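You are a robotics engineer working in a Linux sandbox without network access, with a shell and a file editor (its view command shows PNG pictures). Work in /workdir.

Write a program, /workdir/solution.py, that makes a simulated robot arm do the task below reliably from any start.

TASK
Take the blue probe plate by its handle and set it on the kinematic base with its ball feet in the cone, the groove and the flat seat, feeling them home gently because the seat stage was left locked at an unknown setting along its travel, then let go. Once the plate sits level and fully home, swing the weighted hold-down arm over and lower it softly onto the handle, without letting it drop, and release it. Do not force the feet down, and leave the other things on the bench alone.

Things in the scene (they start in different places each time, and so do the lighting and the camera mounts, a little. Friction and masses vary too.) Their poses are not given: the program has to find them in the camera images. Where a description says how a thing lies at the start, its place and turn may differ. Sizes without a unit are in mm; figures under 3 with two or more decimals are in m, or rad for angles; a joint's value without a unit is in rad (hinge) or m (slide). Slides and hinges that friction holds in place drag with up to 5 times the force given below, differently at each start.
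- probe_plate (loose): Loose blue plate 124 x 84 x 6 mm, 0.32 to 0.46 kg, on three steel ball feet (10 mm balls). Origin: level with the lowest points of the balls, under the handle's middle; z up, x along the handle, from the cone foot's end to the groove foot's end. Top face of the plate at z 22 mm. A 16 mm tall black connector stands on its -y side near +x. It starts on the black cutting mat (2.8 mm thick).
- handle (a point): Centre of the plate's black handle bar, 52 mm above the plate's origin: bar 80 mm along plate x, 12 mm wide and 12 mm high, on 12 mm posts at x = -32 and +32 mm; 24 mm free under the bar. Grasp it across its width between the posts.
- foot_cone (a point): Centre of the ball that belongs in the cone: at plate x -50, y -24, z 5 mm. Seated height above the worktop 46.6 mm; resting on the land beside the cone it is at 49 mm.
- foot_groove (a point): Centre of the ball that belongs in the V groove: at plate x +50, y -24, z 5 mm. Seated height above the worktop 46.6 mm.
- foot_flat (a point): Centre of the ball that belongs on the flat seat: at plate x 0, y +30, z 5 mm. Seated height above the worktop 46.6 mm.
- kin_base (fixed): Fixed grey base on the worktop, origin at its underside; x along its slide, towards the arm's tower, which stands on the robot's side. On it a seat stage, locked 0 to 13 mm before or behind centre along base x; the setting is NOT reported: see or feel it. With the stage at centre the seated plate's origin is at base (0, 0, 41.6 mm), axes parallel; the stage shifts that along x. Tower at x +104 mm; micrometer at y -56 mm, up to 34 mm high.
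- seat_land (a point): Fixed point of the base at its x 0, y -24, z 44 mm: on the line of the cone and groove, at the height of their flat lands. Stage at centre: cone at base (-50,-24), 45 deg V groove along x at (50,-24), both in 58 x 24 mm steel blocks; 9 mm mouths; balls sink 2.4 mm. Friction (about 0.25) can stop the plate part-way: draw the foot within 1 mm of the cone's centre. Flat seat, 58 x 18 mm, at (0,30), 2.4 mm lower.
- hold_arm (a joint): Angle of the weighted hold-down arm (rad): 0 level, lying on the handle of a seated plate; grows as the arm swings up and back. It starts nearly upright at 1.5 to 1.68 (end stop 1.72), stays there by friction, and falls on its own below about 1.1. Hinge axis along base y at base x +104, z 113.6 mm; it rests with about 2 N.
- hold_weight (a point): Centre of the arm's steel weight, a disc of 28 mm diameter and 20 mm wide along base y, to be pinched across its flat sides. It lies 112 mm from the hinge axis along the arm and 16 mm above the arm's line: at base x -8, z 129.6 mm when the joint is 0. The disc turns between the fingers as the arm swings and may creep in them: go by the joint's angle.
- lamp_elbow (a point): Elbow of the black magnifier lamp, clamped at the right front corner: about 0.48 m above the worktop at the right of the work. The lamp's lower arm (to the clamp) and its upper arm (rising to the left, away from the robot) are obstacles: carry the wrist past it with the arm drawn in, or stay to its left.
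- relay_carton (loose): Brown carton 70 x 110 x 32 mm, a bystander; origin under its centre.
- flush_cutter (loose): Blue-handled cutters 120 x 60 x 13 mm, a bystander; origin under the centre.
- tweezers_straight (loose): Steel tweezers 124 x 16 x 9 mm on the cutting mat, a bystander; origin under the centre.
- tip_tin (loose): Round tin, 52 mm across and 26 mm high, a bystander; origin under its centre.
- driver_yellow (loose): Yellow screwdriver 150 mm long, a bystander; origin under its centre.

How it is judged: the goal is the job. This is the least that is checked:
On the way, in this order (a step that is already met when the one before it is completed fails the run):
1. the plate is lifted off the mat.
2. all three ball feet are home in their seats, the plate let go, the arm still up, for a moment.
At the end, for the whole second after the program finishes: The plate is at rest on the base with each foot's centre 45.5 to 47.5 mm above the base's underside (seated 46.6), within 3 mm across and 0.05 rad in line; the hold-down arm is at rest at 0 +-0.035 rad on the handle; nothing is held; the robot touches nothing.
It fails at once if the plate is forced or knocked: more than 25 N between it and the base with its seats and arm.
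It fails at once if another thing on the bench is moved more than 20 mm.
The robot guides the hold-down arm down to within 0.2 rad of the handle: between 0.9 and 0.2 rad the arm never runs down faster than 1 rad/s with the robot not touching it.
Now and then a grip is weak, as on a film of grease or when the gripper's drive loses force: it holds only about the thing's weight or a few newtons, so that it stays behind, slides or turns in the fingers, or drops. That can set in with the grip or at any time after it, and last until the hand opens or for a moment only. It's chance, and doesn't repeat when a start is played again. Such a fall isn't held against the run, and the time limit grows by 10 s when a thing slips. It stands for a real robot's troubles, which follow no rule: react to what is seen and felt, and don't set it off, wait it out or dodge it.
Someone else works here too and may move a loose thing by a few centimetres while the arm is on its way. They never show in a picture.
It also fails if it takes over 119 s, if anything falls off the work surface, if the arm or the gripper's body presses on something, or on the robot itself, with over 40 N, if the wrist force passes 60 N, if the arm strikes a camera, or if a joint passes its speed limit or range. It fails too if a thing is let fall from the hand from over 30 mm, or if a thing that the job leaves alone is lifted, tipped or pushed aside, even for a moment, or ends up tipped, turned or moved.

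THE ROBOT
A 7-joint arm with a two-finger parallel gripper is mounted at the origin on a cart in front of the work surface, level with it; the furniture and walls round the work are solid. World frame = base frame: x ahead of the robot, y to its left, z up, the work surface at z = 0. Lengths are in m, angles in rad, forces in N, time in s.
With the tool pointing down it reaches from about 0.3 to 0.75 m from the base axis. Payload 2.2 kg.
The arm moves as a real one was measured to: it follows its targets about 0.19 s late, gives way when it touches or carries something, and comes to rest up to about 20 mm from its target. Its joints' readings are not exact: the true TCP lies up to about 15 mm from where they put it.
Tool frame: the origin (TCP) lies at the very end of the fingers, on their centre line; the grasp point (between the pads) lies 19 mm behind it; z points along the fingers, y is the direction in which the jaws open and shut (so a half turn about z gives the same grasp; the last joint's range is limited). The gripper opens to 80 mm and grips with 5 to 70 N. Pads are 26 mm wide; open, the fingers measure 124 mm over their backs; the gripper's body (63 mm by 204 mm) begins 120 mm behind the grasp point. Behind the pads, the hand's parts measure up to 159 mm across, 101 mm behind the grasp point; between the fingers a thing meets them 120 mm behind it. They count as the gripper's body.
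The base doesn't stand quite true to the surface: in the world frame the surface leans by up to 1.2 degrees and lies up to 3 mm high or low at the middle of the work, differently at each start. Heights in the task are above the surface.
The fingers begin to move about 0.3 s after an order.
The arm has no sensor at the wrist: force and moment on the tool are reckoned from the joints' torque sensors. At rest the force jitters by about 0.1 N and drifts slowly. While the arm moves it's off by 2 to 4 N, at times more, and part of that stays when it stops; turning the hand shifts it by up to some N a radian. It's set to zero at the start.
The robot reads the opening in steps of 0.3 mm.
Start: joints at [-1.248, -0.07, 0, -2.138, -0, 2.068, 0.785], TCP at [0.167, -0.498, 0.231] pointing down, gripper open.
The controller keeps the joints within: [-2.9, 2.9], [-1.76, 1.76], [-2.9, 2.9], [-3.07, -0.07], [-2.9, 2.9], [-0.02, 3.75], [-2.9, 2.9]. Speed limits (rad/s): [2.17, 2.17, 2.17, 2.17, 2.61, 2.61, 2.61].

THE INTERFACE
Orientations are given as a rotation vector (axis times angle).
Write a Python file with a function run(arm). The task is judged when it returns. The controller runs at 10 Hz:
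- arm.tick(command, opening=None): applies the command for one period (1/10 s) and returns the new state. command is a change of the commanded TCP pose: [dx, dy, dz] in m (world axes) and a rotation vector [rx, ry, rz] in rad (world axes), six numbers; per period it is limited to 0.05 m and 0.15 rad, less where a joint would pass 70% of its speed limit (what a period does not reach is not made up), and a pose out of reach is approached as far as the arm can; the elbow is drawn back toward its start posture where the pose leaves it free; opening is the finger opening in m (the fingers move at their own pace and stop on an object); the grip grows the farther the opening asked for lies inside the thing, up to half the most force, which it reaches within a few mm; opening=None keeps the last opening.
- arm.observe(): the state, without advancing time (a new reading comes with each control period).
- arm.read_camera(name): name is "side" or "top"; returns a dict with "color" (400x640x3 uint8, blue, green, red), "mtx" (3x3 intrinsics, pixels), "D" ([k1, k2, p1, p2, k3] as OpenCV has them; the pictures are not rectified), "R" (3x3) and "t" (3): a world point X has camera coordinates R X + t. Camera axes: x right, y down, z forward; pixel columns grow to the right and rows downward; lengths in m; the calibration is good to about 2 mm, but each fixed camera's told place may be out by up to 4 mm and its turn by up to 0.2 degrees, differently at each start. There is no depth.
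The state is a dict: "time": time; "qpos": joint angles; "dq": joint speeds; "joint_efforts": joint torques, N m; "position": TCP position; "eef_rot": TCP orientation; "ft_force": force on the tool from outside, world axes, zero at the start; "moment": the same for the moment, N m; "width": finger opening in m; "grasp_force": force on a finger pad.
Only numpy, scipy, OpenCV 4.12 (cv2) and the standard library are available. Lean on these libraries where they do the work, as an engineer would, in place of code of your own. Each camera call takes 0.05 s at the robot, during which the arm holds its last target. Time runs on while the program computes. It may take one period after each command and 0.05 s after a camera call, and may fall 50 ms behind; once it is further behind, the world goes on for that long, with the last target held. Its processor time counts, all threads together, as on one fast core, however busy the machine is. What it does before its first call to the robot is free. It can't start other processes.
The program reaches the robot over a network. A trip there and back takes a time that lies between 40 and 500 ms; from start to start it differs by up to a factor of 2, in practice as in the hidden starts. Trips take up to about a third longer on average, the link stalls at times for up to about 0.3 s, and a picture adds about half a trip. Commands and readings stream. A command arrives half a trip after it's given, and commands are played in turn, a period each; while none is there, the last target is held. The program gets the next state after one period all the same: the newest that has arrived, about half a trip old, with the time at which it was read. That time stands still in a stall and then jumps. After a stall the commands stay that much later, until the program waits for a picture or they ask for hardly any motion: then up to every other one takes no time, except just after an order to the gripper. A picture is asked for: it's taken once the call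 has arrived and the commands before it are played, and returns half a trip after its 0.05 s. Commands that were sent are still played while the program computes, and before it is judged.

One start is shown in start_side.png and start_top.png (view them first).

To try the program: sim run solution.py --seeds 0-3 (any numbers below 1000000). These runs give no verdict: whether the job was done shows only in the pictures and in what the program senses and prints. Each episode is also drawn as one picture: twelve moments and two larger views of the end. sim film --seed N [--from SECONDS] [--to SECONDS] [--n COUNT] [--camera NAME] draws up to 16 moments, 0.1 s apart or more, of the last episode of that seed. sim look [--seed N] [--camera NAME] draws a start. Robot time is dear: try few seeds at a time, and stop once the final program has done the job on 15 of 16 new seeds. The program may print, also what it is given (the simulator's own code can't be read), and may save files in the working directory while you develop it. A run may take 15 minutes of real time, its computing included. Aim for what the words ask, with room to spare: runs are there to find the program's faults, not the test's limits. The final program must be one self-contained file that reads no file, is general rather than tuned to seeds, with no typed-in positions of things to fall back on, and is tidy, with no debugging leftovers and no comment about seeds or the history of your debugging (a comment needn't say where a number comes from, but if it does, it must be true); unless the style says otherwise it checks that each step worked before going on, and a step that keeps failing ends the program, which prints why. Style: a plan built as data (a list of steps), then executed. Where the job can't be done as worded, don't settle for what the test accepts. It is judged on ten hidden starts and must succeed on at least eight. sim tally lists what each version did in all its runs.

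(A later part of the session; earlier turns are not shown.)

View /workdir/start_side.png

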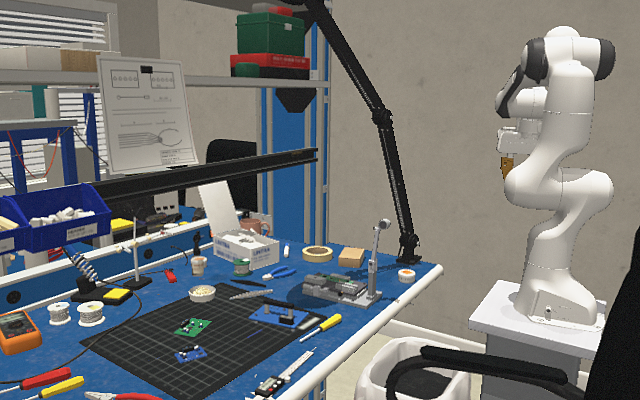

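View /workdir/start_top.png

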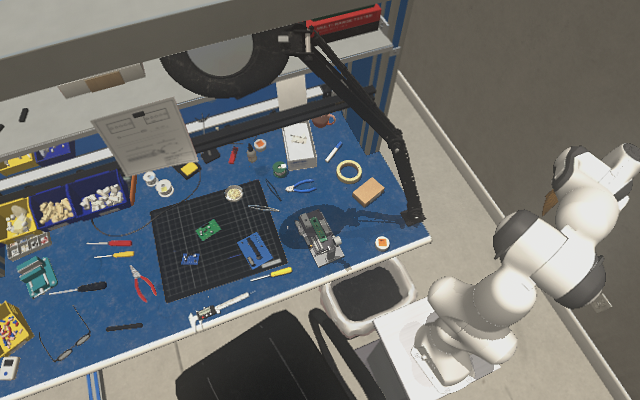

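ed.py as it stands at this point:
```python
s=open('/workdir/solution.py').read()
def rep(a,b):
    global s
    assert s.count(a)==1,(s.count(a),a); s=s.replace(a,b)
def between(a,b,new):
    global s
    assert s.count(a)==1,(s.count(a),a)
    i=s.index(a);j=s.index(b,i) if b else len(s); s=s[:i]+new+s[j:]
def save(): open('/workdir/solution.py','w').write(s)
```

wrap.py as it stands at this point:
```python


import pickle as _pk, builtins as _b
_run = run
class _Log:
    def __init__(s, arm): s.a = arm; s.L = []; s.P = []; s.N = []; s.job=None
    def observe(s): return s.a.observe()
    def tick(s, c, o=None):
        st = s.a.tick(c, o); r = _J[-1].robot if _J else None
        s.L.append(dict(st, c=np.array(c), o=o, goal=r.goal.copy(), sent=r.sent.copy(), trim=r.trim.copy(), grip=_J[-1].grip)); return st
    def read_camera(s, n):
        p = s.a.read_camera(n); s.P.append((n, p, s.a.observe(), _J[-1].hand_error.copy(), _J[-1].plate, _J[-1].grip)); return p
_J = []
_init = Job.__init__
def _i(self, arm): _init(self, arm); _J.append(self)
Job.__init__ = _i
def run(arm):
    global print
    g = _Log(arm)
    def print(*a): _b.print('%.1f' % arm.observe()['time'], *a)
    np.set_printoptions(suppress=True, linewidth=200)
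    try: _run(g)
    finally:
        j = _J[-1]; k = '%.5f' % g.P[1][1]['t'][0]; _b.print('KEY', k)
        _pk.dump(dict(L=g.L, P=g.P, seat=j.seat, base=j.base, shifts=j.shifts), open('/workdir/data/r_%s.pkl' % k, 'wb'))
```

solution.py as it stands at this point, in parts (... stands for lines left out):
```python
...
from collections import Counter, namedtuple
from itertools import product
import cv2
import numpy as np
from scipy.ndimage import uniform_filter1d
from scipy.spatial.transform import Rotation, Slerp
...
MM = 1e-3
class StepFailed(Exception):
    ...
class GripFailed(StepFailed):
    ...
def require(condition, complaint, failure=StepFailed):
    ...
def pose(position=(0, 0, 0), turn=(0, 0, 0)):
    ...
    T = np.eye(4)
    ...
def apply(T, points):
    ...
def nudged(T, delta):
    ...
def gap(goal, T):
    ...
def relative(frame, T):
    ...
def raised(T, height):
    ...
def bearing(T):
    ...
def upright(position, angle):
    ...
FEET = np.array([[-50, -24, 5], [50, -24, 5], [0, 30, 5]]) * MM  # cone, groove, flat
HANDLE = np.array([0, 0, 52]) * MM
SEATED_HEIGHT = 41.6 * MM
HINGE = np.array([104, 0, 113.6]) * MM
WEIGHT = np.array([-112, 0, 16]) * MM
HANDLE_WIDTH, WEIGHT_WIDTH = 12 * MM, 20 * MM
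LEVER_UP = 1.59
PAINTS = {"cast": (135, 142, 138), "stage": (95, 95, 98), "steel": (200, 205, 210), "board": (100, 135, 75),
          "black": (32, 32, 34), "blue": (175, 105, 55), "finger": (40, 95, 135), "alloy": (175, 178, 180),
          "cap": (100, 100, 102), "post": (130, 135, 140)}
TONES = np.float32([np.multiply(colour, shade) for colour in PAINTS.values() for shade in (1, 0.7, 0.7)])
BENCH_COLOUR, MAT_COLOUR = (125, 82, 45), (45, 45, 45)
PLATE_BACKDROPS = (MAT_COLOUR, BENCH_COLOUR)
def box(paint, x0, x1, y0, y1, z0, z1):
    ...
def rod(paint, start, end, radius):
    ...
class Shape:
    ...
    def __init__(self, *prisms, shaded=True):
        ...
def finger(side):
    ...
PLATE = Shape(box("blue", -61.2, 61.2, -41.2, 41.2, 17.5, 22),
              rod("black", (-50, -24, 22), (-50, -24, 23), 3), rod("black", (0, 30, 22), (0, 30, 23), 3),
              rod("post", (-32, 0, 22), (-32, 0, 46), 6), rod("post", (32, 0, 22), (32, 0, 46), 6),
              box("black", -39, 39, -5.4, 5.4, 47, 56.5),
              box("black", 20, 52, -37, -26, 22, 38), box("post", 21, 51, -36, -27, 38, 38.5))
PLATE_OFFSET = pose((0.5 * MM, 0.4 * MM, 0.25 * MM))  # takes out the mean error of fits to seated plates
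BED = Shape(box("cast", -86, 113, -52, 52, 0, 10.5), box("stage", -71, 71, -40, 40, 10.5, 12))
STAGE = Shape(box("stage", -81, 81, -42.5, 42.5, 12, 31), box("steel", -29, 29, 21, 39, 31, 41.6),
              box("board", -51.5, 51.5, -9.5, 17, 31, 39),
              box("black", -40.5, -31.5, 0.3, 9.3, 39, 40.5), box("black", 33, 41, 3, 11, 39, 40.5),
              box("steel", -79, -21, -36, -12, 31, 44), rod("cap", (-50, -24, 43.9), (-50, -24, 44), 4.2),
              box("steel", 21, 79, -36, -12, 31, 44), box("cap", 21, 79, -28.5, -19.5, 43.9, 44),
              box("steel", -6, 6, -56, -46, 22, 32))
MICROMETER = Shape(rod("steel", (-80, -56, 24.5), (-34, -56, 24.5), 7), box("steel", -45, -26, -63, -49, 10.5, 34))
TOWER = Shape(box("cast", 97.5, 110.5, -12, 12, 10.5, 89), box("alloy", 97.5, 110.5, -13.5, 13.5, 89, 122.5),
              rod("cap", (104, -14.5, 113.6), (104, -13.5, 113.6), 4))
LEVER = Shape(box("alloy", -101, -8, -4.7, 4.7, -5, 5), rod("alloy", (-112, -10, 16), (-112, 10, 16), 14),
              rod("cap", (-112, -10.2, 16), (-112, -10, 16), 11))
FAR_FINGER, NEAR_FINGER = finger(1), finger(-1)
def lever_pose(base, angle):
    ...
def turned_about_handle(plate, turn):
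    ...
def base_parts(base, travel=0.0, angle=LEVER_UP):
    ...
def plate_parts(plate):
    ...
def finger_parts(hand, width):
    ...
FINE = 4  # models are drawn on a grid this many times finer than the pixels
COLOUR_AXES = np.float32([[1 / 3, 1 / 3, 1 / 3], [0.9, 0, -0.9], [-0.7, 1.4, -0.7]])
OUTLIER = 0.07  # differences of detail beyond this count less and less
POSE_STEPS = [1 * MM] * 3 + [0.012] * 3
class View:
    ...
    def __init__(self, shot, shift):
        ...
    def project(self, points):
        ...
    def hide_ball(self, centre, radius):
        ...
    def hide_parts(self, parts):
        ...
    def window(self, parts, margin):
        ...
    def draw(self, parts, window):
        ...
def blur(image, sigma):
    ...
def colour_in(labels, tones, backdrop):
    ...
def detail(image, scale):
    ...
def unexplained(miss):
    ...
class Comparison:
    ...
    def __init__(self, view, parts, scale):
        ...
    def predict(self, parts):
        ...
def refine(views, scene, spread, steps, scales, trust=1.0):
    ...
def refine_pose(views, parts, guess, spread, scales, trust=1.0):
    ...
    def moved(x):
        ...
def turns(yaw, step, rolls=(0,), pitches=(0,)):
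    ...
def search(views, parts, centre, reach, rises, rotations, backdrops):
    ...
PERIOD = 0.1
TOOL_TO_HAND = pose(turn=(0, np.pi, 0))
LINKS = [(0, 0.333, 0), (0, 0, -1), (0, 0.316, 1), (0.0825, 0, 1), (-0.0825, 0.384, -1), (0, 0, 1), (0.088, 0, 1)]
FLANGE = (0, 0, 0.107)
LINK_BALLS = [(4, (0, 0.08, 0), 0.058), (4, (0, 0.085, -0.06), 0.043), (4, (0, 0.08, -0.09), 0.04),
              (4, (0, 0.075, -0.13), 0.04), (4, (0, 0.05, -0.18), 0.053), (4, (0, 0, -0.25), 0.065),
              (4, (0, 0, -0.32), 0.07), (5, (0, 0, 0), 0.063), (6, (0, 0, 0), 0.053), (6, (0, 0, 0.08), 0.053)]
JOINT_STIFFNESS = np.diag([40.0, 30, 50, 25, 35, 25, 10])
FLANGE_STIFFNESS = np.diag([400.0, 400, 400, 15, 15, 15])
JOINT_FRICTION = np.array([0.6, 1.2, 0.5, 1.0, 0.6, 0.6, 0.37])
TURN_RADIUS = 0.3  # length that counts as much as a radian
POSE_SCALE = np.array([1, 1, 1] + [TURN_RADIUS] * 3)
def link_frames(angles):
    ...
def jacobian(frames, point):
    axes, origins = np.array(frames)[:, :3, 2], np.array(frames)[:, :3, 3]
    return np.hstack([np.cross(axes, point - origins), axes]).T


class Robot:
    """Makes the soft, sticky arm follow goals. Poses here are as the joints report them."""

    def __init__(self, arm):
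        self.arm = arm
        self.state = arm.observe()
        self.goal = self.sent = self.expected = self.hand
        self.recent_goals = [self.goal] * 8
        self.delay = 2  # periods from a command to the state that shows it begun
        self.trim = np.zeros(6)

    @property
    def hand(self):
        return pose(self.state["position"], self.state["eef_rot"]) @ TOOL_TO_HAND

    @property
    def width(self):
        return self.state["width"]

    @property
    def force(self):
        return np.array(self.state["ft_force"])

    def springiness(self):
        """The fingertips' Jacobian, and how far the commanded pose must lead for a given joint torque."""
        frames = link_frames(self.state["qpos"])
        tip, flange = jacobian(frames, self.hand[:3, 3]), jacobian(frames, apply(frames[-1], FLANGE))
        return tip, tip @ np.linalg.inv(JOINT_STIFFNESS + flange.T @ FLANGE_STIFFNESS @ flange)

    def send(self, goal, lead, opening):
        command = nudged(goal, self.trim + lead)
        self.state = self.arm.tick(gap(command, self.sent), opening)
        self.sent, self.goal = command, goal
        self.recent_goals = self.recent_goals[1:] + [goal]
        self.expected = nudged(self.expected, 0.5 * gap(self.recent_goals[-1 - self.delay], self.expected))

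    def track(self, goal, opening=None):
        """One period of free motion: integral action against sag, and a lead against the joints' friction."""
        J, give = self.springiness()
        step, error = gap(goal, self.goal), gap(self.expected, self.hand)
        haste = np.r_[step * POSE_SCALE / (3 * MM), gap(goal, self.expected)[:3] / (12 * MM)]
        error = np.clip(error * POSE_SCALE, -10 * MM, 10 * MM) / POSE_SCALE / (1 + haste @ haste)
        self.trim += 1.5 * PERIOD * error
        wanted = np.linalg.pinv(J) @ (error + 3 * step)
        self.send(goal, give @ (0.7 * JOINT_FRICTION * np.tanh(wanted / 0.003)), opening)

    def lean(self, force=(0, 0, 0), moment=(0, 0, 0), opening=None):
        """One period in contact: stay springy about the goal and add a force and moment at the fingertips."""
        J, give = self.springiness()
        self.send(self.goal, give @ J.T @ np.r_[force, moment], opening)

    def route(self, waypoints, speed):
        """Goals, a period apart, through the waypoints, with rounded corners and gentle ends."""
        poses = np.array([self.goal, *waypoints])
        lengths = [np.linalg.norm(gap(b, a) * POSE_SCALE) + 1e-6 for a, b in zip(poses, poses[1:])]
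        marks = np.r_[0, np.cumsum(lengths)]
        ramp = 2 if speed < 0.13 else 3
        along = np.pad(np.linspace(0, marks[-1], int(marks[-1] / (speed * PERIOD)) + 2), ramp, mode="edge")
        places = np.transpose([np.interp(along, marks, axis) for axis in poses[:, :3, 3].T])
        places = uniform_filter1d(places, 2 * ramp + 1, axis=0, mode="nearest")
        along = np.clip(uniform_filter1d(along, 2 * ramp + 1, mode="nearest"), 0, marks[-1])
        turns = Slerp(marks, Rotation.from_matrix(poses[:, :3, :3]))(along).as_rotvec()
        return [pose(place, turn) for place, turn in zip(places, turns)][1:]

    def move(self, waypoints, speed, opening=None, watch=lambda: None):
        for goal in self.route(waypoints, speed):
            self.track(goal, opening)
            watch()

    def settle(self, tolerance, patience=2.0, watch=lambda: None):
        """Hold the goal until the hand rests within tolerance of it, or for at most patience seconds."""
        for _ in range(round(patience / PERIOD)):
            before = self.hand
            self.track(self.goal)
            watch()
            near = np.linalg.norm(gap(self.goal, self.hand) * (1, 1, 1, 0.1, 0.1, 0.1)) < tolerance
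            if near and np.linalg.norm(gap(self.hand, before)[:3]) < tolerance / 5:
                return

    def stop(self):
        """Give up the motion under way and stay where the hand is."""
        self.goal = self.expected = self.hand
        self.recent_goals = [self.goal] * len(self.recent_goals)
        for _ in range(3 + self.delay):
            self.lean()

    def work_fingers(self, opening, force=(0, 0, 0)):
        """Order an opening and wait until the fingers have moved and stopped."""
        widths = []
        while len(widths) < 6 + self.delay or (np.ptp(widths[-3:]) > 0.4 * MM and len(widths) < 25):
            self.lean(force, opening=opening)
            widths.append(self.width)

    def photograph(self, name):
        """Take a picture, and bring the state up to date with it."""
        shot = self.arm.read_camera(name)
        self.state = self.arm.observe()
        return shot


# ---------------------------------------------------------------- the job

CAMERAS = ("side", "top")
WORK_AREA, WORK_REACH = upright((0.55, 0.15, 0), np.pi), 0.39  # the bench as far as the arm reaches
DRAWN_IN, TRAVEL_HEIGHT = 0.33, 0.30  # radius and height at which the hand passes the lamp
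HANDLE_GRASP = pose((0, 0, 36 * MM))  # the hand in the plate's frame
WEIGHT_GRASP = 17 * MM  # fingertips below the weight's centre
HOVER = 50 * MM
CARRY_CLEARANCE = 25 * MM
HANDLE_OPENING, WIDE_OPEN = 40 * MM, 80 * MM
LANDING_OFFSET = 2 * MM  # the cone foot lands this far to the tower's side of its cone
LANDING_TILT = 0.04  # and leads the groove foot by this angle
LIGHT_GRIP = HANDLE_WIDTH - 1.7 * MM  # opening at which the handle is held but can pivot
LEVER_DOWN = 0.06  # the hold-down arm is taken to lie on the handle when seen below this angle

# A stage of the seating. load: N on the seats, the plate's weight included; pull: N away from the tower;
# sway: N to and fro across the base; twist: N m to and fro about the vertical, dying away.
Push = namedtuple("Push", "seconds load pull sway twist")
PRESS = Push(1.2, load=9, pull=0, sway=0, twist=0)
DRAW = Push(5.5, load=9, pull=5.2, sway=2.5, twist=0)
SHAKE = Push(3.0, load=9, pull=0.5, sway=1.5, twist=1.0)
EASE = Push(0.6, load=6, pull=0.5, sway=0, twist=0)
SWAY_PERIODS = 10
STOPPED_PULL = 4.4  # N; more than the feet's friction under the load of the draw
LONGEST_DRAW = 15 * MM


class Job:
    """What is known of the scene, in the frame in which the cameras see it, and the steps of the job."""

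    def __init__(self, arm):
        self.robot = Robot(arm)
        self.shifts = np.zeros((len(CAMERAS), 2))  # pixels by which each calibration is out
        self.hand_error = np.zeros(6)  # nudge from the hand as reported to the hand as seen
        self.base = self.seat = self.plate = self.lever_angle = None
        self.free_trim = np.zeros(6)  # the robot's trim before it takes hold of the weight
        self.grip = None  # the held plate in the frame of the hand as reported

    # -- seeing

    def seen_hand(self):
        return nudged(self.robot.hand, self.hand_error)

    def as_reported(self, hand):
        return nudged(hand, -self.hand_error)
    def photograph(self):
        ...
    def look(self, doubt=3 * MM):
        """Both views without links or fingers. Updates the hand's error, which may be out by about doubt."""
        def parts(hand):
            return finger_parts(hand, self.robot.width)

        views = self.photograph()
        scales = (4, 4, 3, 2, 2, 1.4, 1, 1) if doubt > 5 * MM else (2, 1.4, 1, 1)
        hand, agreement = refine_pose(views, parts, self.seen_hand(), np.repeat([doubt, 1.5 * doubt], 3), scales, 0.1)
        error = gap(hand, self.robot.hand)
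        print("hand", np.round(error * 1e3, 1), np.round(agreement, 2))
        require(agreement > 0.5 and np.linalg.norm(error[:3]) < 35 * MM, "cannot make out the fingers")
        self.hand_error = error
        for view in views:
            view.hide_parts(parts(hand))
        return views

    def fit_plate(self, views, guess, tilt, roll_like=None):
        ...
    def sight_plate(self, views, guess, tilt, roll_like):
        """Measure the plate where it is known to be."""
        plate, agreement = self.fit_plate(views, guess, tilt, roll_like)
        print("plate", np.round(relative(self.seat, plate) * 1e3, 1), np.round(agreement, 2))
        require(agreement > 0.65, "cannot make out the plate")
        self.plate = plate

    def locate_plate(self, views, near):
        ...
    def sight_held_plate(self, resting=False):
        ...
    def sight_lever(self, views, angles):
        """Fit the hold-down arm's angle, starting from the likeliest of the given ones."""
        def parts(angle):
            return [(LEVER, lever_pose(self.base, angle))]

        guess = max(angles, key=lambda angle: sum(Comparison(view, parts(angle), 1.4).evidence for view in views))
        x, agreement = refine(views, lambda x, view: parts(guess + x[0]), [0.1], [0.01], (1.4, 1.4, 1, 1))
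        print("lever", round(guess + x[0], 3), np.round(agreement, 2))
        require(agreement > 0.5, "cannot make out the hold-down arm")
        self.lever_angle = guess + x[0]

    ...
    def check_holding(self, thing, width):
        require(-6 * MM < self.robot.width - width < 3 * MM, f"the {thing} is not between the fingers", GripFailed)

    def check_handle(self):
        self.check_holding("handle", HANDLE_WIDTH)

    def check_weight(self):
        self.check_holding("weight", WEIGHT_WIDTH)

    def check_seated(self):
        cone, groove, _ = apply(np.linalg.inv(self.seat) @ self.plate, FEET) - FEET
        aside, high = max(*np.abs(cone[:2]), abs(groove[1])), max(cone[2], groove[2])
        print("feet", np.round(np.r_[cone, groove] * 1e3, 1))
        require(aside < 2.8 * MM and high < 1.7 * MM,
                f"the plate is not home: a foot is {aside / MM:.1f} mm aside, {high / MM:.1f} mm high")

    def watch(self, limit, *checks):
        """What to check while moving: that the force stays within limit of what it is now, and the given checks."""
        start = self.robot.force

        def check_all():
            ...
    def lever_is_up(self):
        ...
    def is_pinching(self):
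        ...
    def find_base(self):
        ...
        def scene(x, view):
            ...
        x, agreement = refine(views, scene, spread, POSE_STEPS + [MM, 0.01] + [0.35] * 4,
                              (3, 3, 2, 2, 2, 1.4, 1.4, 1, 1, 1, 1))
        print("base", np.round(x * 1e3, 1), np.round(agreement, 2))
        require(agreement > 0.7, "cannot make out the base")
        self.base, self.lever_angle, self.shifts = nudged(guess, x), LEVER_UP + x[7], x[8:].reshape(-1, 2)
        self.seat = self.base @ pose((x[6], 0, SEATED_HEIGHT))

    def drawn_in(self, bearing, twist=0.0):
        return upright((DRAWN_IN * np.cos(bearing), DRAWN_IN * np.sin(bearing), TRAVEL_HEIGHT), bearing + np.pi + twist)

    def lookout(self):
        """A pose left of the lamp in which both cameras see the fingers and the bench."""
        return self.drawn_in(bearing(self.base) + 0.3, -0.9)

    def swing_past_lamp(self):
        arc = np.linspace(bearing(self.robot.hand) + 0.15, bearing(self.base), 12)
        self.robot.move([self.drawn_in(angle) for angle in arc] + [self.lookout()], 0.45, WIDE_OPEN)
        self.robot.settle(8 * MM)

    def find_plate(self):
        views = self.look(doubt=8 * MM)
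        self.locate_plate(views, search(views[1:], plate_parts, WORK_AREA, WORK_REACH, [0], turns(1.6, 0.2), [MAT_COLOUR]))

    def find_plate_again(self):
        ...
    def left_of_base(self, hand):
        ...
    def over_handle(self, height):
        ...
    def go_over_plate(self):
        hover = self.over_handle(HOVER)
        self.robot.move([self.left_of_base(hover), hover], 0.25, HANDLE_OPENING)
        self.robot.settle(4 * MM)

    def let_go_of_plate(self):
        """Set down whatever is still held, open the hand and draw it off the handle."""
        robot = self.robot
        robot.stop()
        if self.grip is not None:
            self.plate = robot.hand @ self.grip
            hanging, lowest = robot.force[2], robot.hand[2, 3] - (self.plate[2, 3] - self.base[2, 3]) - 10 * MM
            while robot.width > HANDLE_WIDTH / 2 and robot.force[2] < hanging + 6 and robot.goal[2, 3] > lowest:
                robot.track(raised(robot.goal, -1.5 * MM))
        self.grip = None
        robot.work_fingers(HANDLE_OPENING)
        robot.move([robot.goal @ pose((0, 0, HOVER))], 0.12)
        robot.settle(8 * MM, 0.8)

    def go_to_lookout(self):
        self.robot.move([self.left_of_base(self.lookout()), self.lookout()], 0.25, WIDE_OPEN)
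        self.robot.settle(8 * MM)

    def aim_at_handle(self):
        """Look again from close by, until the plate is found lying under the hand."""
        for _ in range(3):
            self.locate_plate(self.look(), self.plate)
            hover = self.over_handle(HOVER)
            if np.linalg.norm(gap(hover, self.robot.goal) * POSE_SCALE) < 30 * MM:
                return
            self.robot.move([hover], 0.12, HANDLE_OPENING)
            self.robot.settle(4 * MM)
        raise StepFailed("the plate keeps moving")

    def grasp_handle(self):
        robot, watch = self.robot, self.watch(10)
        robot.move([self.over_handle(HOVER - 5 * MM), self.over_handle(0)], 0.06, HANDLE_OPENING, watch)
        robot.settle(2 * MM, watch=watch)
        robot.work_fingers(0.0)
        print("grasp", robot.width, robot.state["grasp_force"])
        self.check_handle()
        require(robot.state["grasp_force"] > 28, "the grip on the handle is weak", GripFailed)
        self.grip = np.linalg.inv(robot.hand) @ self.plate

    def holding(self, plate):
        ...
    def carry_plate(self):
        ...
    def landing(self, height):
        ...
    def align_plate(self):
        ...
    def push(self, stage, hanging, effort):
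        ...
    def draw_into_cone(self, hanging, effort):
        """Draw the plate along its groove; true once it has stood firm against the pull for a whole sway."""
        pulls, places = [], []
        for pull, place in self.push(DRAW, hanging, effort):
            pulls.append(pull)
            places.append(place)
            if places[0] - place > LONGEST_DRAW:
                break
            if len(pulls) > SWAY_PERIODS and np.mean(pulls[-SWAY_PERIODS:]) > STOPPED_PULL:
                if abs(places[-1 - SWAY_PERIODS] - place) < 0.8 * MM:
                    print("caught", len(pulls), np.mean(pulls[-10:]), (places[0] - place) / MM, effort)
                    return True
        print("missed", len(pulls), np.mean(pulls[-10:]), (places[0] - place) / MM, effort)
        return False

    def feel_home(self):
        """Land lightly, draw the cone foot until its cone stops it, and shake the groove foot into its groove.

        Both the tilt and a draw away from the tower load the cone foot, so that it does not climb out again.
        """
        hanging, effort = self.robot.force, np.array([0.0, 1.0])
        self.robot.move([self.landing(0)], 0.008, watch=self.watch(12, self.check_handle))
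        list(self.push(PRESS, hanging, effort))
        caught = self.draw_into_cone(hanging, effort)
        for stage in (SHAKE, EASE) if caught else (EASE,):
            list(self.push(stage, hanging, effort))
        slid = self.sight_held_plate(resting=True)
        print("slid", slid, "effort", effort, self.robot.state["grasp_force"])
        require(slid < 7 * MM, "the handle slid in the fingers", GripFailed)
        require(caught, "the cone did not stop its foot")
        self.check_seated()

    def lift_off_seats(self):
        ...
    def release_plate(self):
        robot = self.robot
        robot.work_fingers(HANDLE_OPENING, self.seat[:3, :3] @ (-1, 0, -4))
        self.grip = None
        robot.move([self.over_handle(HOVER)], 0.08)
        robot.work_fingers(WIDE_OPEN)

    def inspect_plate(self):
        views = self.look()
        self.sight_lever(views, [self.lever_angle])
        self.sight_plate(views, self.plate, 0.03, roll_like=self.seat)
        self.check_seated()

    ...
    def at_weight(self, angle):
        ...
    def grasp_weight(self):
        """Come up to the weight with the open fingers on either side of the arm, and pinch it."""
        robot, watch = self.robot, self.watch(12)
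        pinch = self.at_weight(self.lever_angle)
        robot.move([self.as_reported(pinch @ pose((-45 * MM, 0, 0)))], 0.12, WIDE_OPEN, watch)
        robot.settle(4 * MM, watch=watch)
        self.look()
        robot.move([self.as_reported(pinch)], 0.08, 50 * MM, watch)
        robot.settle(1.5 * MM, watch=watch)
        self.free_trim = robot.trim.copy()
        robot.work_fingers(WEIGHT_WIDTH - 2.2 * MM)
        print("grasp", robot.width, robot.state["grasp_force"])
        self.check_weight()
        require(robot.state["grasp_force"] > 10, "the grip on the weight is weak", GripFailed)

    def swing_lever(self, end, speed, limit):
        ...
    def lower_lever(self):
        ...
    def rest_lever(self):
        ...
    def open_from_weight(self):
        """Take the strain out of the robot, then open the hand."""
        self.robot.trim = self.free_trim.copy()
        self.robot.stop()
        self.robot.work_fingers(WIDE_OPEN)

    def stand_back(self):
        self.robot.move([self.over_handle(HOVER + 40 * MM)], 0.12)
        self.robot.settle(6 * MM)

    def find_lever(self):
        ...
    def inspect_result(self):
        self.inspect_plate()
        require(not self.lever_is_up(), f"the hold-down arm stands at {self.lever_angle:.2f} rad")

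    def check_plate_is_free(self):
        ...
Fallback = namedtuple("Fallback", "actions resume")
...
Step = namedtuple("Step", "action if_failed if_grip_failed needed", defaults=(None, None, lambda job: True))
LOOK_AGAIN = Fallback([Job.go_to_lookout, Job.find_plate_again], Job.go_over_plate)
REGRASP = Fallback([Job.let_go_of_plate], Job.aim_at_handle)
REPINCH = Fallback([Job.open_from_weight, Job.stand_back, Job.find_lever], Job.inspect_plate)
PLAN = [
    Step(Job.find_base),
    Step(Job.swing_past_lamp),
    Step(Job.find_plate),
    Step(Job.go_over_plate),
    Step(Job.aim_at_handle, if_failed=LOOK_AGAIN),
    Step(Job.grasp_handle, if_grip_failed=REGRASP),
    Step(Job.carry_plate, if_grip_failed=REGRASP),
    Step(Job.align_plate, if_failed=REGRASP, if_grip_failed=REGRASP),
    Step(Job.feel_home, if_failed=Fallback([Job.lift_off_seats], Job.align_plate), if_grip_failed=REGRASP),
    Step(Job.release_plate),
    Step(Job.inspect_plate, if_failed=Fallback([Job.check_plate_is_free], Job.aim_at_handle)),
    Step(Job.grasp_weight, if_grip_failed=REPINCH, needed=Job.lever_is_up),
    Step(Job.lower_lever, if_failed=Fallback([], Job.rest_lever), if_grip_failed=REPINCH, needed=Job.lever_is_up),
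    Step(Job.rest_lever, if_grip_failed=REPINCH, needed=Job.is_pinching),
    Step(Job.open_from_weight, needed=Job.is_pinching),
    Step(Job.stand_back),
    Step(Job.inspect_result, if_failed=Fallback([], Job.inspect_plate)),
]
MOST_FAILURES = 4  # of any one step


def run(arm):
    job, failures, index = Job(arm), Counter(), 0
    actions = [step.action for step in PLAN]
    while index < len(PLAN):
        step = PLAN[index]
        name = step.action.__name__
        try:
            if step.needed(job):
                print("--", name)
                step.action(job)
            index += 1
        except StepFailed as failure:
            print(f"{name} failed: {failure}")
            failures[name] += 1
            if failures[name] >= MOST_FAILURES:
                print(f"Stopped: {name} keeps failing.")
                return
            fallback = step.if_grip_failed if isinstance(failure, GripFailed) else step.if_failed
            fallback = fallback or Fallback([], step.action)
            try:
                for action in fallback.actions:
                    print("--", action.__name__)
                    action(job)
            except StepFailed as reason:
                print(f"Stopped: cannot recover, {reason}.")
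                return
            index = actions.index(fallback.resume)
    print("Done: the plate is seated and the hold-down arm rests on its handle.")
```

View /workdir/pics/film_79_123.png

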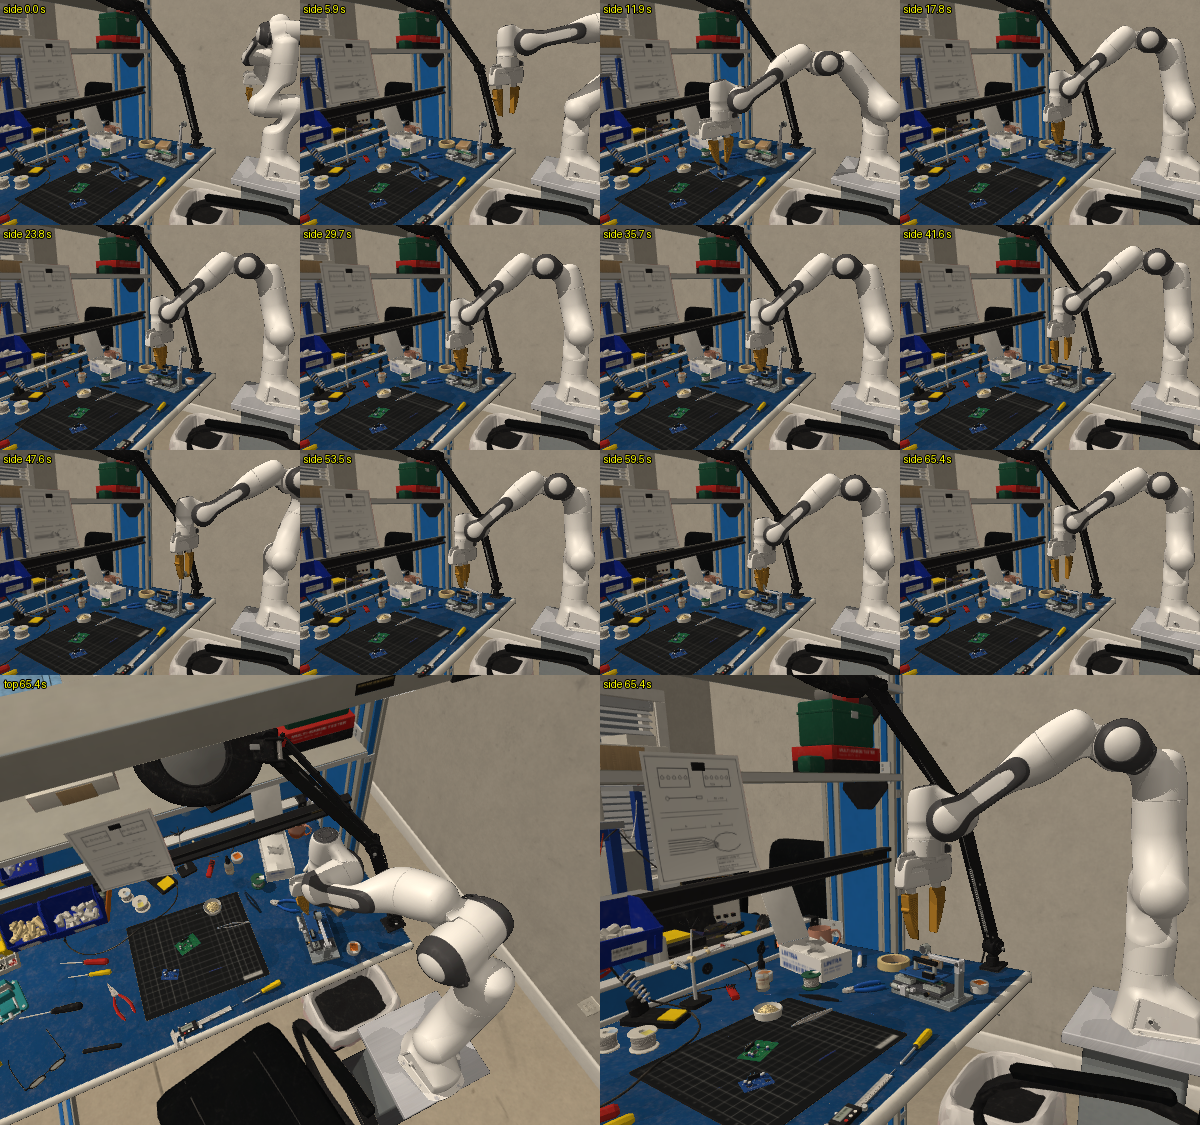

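```bash
cd /workdir && cat pl.py; python3 pl.py 123 25 38
```

View /workdir/p.png

```text
import sys
from util import plot
from solution import *
import pickle
def main(seed,t0,t1,fn='p.png'):
    d=pickle.load(open(f'data/run{seed}.pkl','rb'));L=[l for l in d['L'] if t0<=l['time']<=t1];g=lambda k:np.array([l[k] for l in L]);t=g('time')
    H=[pose(l['position'],l['eef_rot'])@TOOL_TO_HAND for l in L];S=np.linalg.inv(d['seat']);R=d['seat'][:3,:3]
    E=np.array([gap(h,l['goal']) for h,l in zip(H,L)])*1e3
    ser=[('hand-goal mm',t,np.clip(E[:,:3]@R,-12,12)),('rot-goal mrad',t,np.clip(E[:,3:]@R,-40,40))]
    G=[l['grip'] if l['grip'] is not None else np.eye(4) for l in L]
    F=np.array([apply(S@h@gr,FEET)-FEET for h,gr in zip(H,G)])*1e3
    ser+=[('cone xy, groove y',t,np.clip(np.c_[F[:,0,:2],F[:,1,1]],-12,12)),('feet z cone groove flat',t,np.clip(F[:,:,2],-5,8)),('F seat frame',t,(g('ft_force')-g('ft_force')[:5].mean(0))@R),('trim',t,g('trim')*1e3),('width,grasp',t,np.c_[g('width')*1e3,g('grasp_force')])]
    plot(ser,fn)
if __name__=='__main__':main(int(sys.argv[1]),float(sys.argv[2]),float(sys.argv[3]))
```

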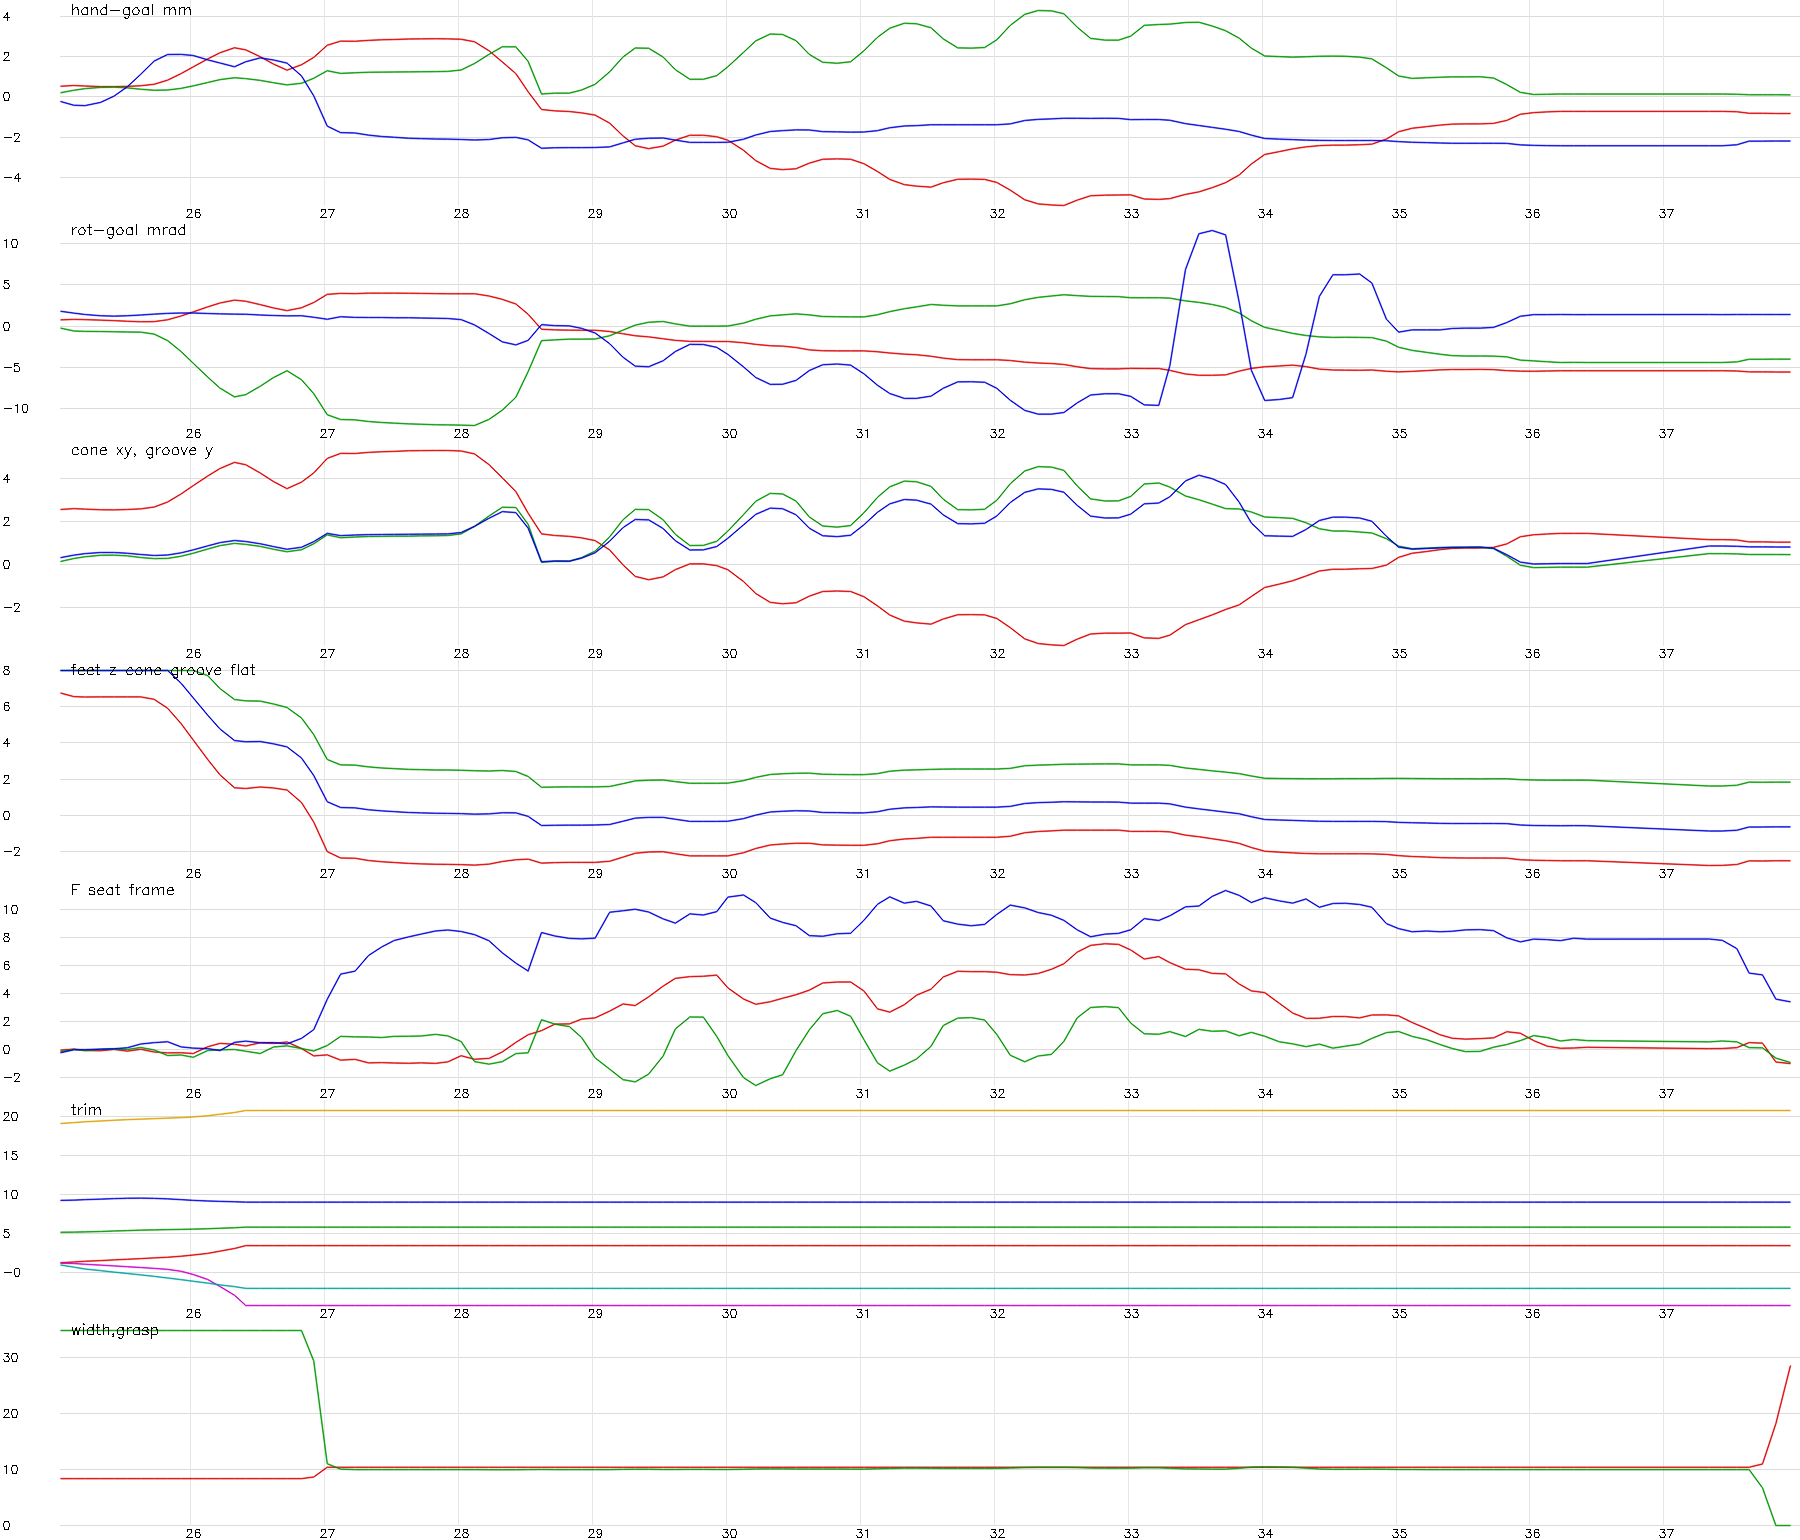

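```bash
cd /workdir && cat > gf.py <<'E'
import pickle,glob,numpy as np,os
for f in sorted(glob.glob('data/run*.pkl'),key=os.path.getmtime):
    d=pickle.load(open(f,'rb'));L=d['L']
    T=np.array([l['time'] for l in L]);W=np.array([l['width'] for l in L])*1e3;G=np.array([l['grasp_force'] for l in L])
    o=[];last=.08
    for l in L:
        last=l['o'] if l['o'] is not None else last;o.append(last)
    o=np.round(np.array(o)*1e3,1);s=[]
    e=np.r_[0,np.flatnonzero(np.diff(o))+1,len(o)]
    for a,b in zip(e,e[1:]):
        if o[a]<20 and b-a>12:
            k=a+(14 if o[a]!=10.3 else 0)
            if k<b: s.append(f'[{T[a]:.0f}s o{o[a]} G{G[k:b].min():.1f}-{G[k:b].max():.1f} W{W[k:b].min():.1f}-{W[k:b].max():.1f}]')
    print(f[8:-4],' '.join(s))
d=pickle.load(open('data/run129.pkl','rb'))
for l in d['L']:
    if 13<l['time']<16: print('%.1f %.2f %.1f'%(l['time'],l['width']*1e3,l['grasp_force']),l['o'],np.round(l['ft_force'],1))
E
python3 gf.py
```

```text
0 [13s o0.0 G35.0-35.1 W9.6-9.9]
2 [17s o0.0 G35.0-35.0 W8.4-8.4] [52s o16.0 G35.0-35.0 W17.4-17.4]
3 [15s o0.0 G35.0-35.0 W9.6-9.6] [47s o17.8 G20.7-21.8 W18.3-18.3]
4 [16s o0.0 G35.0-35.0 W9.6-9.6] [48s o17.8 G21.6-22.3 W18.3-18.3]
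6 [16s o0.0 G35.0-35.1 W9.6-9.6] [51s o17.8 G20.8-22.0 W18.3-18.3]
7 [15s o0.0 G35.0-35.0 W9.6-9.6] [29s o10.3 G9.9-35.0 W9.6-10.4] [49s o17.8 G21.2-22.3 W18.3-18.3]
8 [16s o0.0 G35.0-35.0 W9.6-9.6] [31s o10.3 G10.0-35.0 W9.6-10.4] [50s o17.8 G20.9-22.0 W18.3-18.3]
9 [15s o0.0 G0.0-6.7 W0.6-11.0] [34s o0.0 G35.0-35.0 W8.4-8.4] [48s o10.3 G10.0-35.0 W8.4-10.4] [67s o17.8 G20.4-21.9 W18.3-18.3]
10 [12s o0.0 G35.0-35.0 W9.6-9.6] [25s o10.3 G10.0-35.0 W9.6-10.4] [45s o17.8 G20.9-22.2 W18.3-18.3]
12 [15s o0.0 G35.0-35.0 W9.6-9.6] [29s o10.3 G10.0-35.0 W9.6-10.4] [48s o17.8 G21.3-22.3 W18.3-18.3]
11 [14s o0.0 G35.0-35.0 W9.6-9.6] [28s o10.3 G10.0-35.0 W9.6-10.4] [48s o17.8 G21.1-22.2 W18.3-18.3]
13 [15s o0.0 G35.0-35.0 W9.6-9.6] [28s o10.3 G10.0-35.0 W9.6-10.4] [48s o17.8 G20.8-22.2 W18.3-18.3]
5 [14s o0.0 G35.0-35.0 W9.6-9.6] [34s o0.0 G35.0-35.0 W9.6-9.6] [47s o10.3 G10.0-35.0 W9.6-10.4] [67s o17.8 G22.0-22.2 W18.3-18.3] [82s o17.8 G21.8-22.3 W18.3-18.3]
1 [13s o0.0 G35.0-35.0 W9.6-9.6] [24s o11.8 G1.1-6.5 W11.9-11.9] [48s o0.0 G0.0-20.9 W0.6-9.6] [65s o0.0 G35.0-35.0 W8.4-8.4] [75s o10.3 G10.0-35.0 W8.4-10.4] [94s o17.8 G22.3-22.3 W18.3-18.3] [108s o17.8 G21.4-22.3 W18.3-18.3]
129 [13s o0.0 G17.8-17.8 W9.6-9.6] [20s o0.0 G35.0-35.0 W8.4-8.4] [33s o10.3 G10.0-35.0 W8.4-10.4] [52s o17.8 G20.7-22.1 W18.3-18.3]
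123 [13s o0.0 G35.0-35.0 W8.4-8.4] [27s o10.3 G10.0-35.0 W8.4-10.4] [48s o17.8 G21.3-22.3 W18.3-18.3]
13.1 40.02 0.0 0.0 [1.7 4.  0.9]
13.2 40.02 0.0 0.0 [1.8 4.  0.5]
13.3 40.02 0.0 0.0 [1.5 4.3 0.4]
13.4 40.02 0.0 0.0 [1.6 4.3 0.5]
13.5 38.86 0.0 0.0 [1.8 4.4 0.6]
13.6 30.74 0.0 0.0 [1.7 4.3 0.3]
13.7 20.88 0.0 0.0 [1.7 4.4 0.3]
13.8 11.89 0.6 0.0 [1.4 5.1 0.1]
13.9 9.57 35.0 0.0 [1.7 4.5 0.1]
14.0 8.70 35.5 0.0 [1.6 4.3 0.1]
14.1 9.57 17.9 0.0 [1.5 4.3 0.2]
14.2 9.57 17.8 0.0 [1.6 4.2 0.4]
14.3 9.57 17.8 0.0 [1.6 4.3 0.5]
14.4 9.57 17.8 None [1.5 4.3 0.7]
14.5 9.57 17.8 None [1.6 4.3 0.7]
14.6 9.57 17.8 None [1.5 4.4 1. ]
14.7 9.57 17.8 None [2.  4.3 1.2]
14.8 9.57 17.8 None [2.3 4.4 1.6]
14.9 9.57 17.8 0.04 [2.2 4.4 1.3]
15.0 9.57 17.8 0.04 [2.1 4.6 1.3]
15.1 9.57 17.8 0.04 [2.2 4.5 1.5]
15.2 9.57 17.8 0.04 [2.3 4.5 1.3]
15.3 11.02 6.6 0.04 [2.2 4.6 0.9]
15.4 18.85 0.0 0.04 [2.  4.1 0.6]
15.5 28.71 0.0 0.04 [2.1 4.5 0.6]
15.6 37.70 0.0 0.04 [1.8 5.2 0.2]
15.7 39.73 0.0 0.04 [ 1.9  5.  -0.1]
15.8 40.02 0.0 0.04 [ 1.6  5.1 -0.2]
15.9 40.02 0.0 0.04 [ 1.6  5.  -0.4]
16.0 40.02 0.0 None [ 1.7  4.9 -0.4]
```

```bash
cd /workdir && cp solution.py data/sol_before_tidy.py && cat > e1.py <<'E'
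import ed,re
from ed import rep,between,save
for pat in ['hand", np.round(error','plate", np.round(relative','located"','in hand"','lever", round','feet", np','base", np','caught", len','missed", len','slid", slid','rest", _']:
    ed.s,n=re.subn(r'(?m)^ +print\("'+re.escape(pat)+r'.*\n','',ed.s); assert n==1,pat
ed.s,n=re.subn(r'(?m)^ +print\("grasp".*\n','',ed.s); assert n==2
rep('''        turns = Slerp(marks, Rotation.from_matrix(poses[:, :3, :3]))(along).as_rotvec()
        return [pose(place, turn) for place, turn in zip(places, turns)][1:]''',
'''        rotations = Slerp(marks, Rotation.from_matrix(poses[:, :3, :3]))(along).as_rotvec()
        return [pose(place, rotation) for place, rotation in zip(places, rotations)][1:]''')
rep('''    def stop(self):
''','''    def travel(self, waypoints, speed, opening, tolerance):
        """Move with nothing in the hand, come to rest, and check that the hand got there."""
        self.move(waypoints, speed, opening)
        self.settle(tolerance)
        require(np.linalg.norm(gap(self.goal, self.hand)[:3]) < 30 * MM, "the hand did not reach its goal")

    def stop(self):
''')
rep('''    def springiness(self):''','''    @property
    def pad_force(self):
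        return self.state["grasp_force"]

    def springiness(self):''')
rep('''    def photograph(self, name):
''','''    def open_fingers(self, opening, force=(0, 0, 0)):
        self.work_fingers(opening, force)
        require(self.width > opening - 5 * MM, "the fingers did not open")

    def photograph(self, name):
''')
rep('DRAW = Push(5.5,','DRAW = Push(7.0,')
rep('''        require(-6 * MM < self.robot.width - width < 3 * MM, f"the {thing} is not between the fingers", GripFailed)
''','''        held = -6 * MM < self.robot.width - width < 3 * MM and self.robot.pad_force > 0.2
        require(held, f"the {thing} is not between the fingers", GripFailed)
''')
rep('''    def check_seated(self):
        cone, groove, _ = apply(np.linalg.inv(self.seat) @ self.plate, FEET) - FEET
        aside, high = max(*np.abs(cone[:2]), abs(groove[1])), max(cone[2], groove[2])
        require(aside < 2.8 * MM and high < 1.7 * MM,
                f"the plate is not home: a foot is {aside / MM:.1f} mm aside, {high / MM:.1f} mm high")
''','''    def check_seated(self):
        cone, groove, _ = apply(np.linalg.inv(self.seat) @ self.plate, FEET) - FEET
        aside, high = max(*np.abs(cone[:2]), abs(groove[1])), max(cone[2], groove[2])
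        finding = f"feet seen up to {aside / MM:.1f} mm aside of their seats and {high / MM:+.1f} mm above"
        require(aside < 2.8 * MM and high < 1.7 * MM, f"the plate is not home, {finding}")
        return finding
''')
rep('''    def drawn_in(self, bearing, twist=0.0):
        return upright((DRAWN_IN * np.cos(bearing), DRAWN_IN * np.sin(bearing), TRAVEL_HEIGHT), bearing + np.pi + twist)

    def lookout(self):
        """A pose left of the lamp in which both cameras see the fingers and the bench."""
        return self.drawn_in(bearing(self.base) + 0.3, -0.9)
''','''    def lookout(self):
        """A pose left of the lamp in which both cameras see the fingers and the bench."""
        return drawn_in(bearing(self.base) + 0.3, -0.9)
''')
rep('''class Job:
''','''def drawn_in(direction, twist=0.0):
    """The hand's pose in the given direction from the robot's base axis, with the arm drawn in."""
    place = DRAWN_IN * np.cos(direction), DRAWN_IN * np.sin(direction), TRAVEL_HEIGHT
    return upright(place, direction + np.pi + twist)


class Job:
''')
rep('''        self.robot.move([self.drawn_in(angle) for angle in arc] + [self.lookout()], 0.45, WIDE_OPEN)
        self.robot.settle(8 * MM)
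''','''        self.robot.travel([drawn_in(direction) for direction in arc] + [self.lookout()], 0.45, WIDE_OPEN, 8 * MM)
''')
rep('''        self.locate_plate(views, search(views[1:], plate_parts, WORK_AREA, WORK_REACH, [0], turns(1.6, 0.2), [MAT_COLOUR]))
''','''        guess = search(views[1:], plate_parts, WORK_AREA, WORK_REACH, [0], turns(1.6, 0.2), [MAT_COLOUR])
        self.locate_plate(views, guess)
''')
rep('''        self.robot.move([self.left_of_base(hover), hover], 0.25, HANDLE_OPENING)
        self.robot.settle(4 * MM)
''','''        self.robot.travel([self.left_of_base(hover), hover], 0.25, HANDLE_OPENING, 4 * MM)
''')
rep('''        self.robot.move([self.left_of_base(self.lookout()), self.lookout()], 0.25, WIDE_OPEN)
        self.robot.settle(8 * MM)
''','''        self.robot.travel([self.left_of_base(self.lookout()), self.lookout()], 0.25, WIDE_OPEN, 8 * MM)
''')
rep('''            self.robot.move([hover], 0.12, HANDLE_OPENING)
            self.robot.settle(4 * MM)
''','''            self.robot.travel([hover], 0.12, HANDLE_OPENING, 4 * MM)
''')
rep('''        self.grip = None
        robot.work_fingers(HANDLE_OPENING)
''','''        self.grip = None
        robot.open_fingers(HANDLE_OPENING)
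''')
rep('robot.state["grasp_force"] > 28','robot.pad_force > 28')
rep('robot.state["grasp_force"] > 10','robot.pad_force > 15')
rep('- place) < 0.8 * MM:','- place) < 1 * MM:')
rep('''        require(caught, "the cone did not stop its foot")
        self.check_seated()
''','''        require(caught, "the cone did not stop its foot")
        return self.check_seated()
''')
rep('''        robot.work_fingers(HANDLE_OPENING, self.seat[:3, :3] @ (-1, 0, -4))
        self.grip = None
        robot.move([self.over_handle(HOVER)], 0.08)
        robot.work_fingers(WIDE_OPEN)
''','''        robot.open_fingers(HANDLE_OPENING, self.seat[:3, :3] @ (-1, 0, -4))
        self.grip = None
        robot.move([self.over_handle(HOVER)], 0.08)
        robot.open_fingers(WIDE_OPEN)
''')
rep('''        self.sight_plate(views, self.plate, 0.03, roll_like=self.seat)
        self.check_seated()
''','''        self.sight_plate(views, self.plate, 0.03, roll_like=self.seat)
        return f"{self.check_seated()}; hold-down arm at {self.lever_angle:.3f} rad"
''')
rep('''        self.robot.stop()
        self.robot.work_fingers(WIDE_OPEN)
''','''        self.robot.stop()
        self.robot.open_fingers(WIDE_OPEN)
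''')
rep('''        self.robot.move([self.over_handle(HOVER + 40 * MM)], 0.12)
        self.robot.settle(6 * MM)
''','''        self.robot.travel([self.over_handle(HOVER + 40 * MM)], 0.12, WIDE_OPEN, 6 * MM)
''')
rep('''        self.inspect_plate()
        require(not self.lever_is_up(), f"the hold-down arm stands at {self.lever_angle:.2f} rad")
''','''        finding = self.inspect_plate()
        require(not self.lever_is_up(), f"the hold-down arm stands at {self.lever_angle:.2f} rad")
        return finding
''')
between('def run(arm):',None,'''def perform(job, action):
    """Do an action, and print what it has found, if anything."""
    finding = action(job)
    if finding:
        job.report(f"{action.__name__}: {finding}")


def run(arm):
    job, failures, index = Job(arm), Counter(), 0
    actions = [step.action for step in PLAN]
    while index < len(PLAN):
        step = PLAN[index]
        name = step.action.__name__
        try:
            if step.needed(job):
                perform(job, step.action)
            index += 1
        except StepFailed as failure:
            job.report(f"{name} failed: {failure}")
            failures[name] += 1
            if failures[name] >= MOST_FAILURES:
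                job.report(f"Stopped: {name} keeps failing.")
                return
            fallback = step.if_grip_failed if isinstance(failure, GripFailed) else step.if_failed
            fallback = fallback or Fallback([], step.action)
            try:
                for action in fallback.actions:
                    perform(job, action)
            except StepFailed as reason:
                job.report(f"Stopped: cannot recover, {reason}.")
                return
            index = actions.index(fallback.resume)
    job.report("Done: the plate is seated and the hold-down arm rests on its handle.")
''')
rep('''    # -- seeing
''','''    def report(self, message):
        print(f"{self.robot.state['time']:5.1f} s  {message}")

    # -- seeing
''')
save()
E
python3 e1.py && awk 'length>120{print FILENAME": "FNR}' solution.py; python3 -m pyflakes solution.py 2>&1 | head; grep -n "print" solution.py
# dev wrapper: trace steps and key measurements without touching the solution
cat > wrap.py <<'E'

import pickle as _pk, builtins as _b
_run = run
class _Log:
    def __init__(s, arm): s.a = arm; s.L = []; s.P = []; s.N = []; s.job=None
    def observe(s): return s.a.observe()
    def tick(s, c, o=None):
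        st = s.a.tick(c, o); r = _J[-1].robot if _J else None
        s.L.append(dict(st, c=np.array(c), o=o, goal=r.goal.copy(), sent=r.sent.copy(), trim=r.trim.copy(), grip=_J[-1].grip)); return st
    def read_camera(s, n):
        p = s.a.read_camera(n); s.P.append((n, p, s.a.observe(), _J[-1].hand_error.copy(), _J[-1].plate, _J[-1].grip)); return p
_J = []
_init = Job.__init__
def _i(self, arm): _init(self, arm); _J.append(self)
Job.__init__ = _i
_perform = perform
def perform(job, action):
    print('--', action.__name__); _perform(job, action)
_fit = Job.fit_plate
def _f(self, *a, **k):
    p, g = _fit(self, *a, **k); print('plate', np.round(relative(self.seat, p)*1e3, 1), round(g, 2)); return p, g
Job.fit_plate = _f
_sl = Job.sight_lever
def _s(self, *a):
    _sl(self, *a); print('lever', round(self.lever_angle, 3))
Job.sight_lever = _s
def run(arm):
    global print
    g = _Log(arm)
    def print(*a): _b.print('%.1f' % arm.observe()['time'], *a)
    np.set_printoptions(suppress=True, linewidth=200)
    try: _run(g)
    finally:
        j = _J[-1]; k = '%.5f' % g.P[1][1]['t'][0]; _b.print('KEY', k)
        _pk.dump(dict(L=g.L, P=g.P, seat=j.seat, base=j.base, shifts=j.shifts), open('/workdir/data/r_%s.pkl' % k, 'wb'))
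E
```

```text
541:        print(f"{self.robot.state['time']:5.1f} s  {message}")
956:    """Do an action, and print what it has found, if anything."""
```

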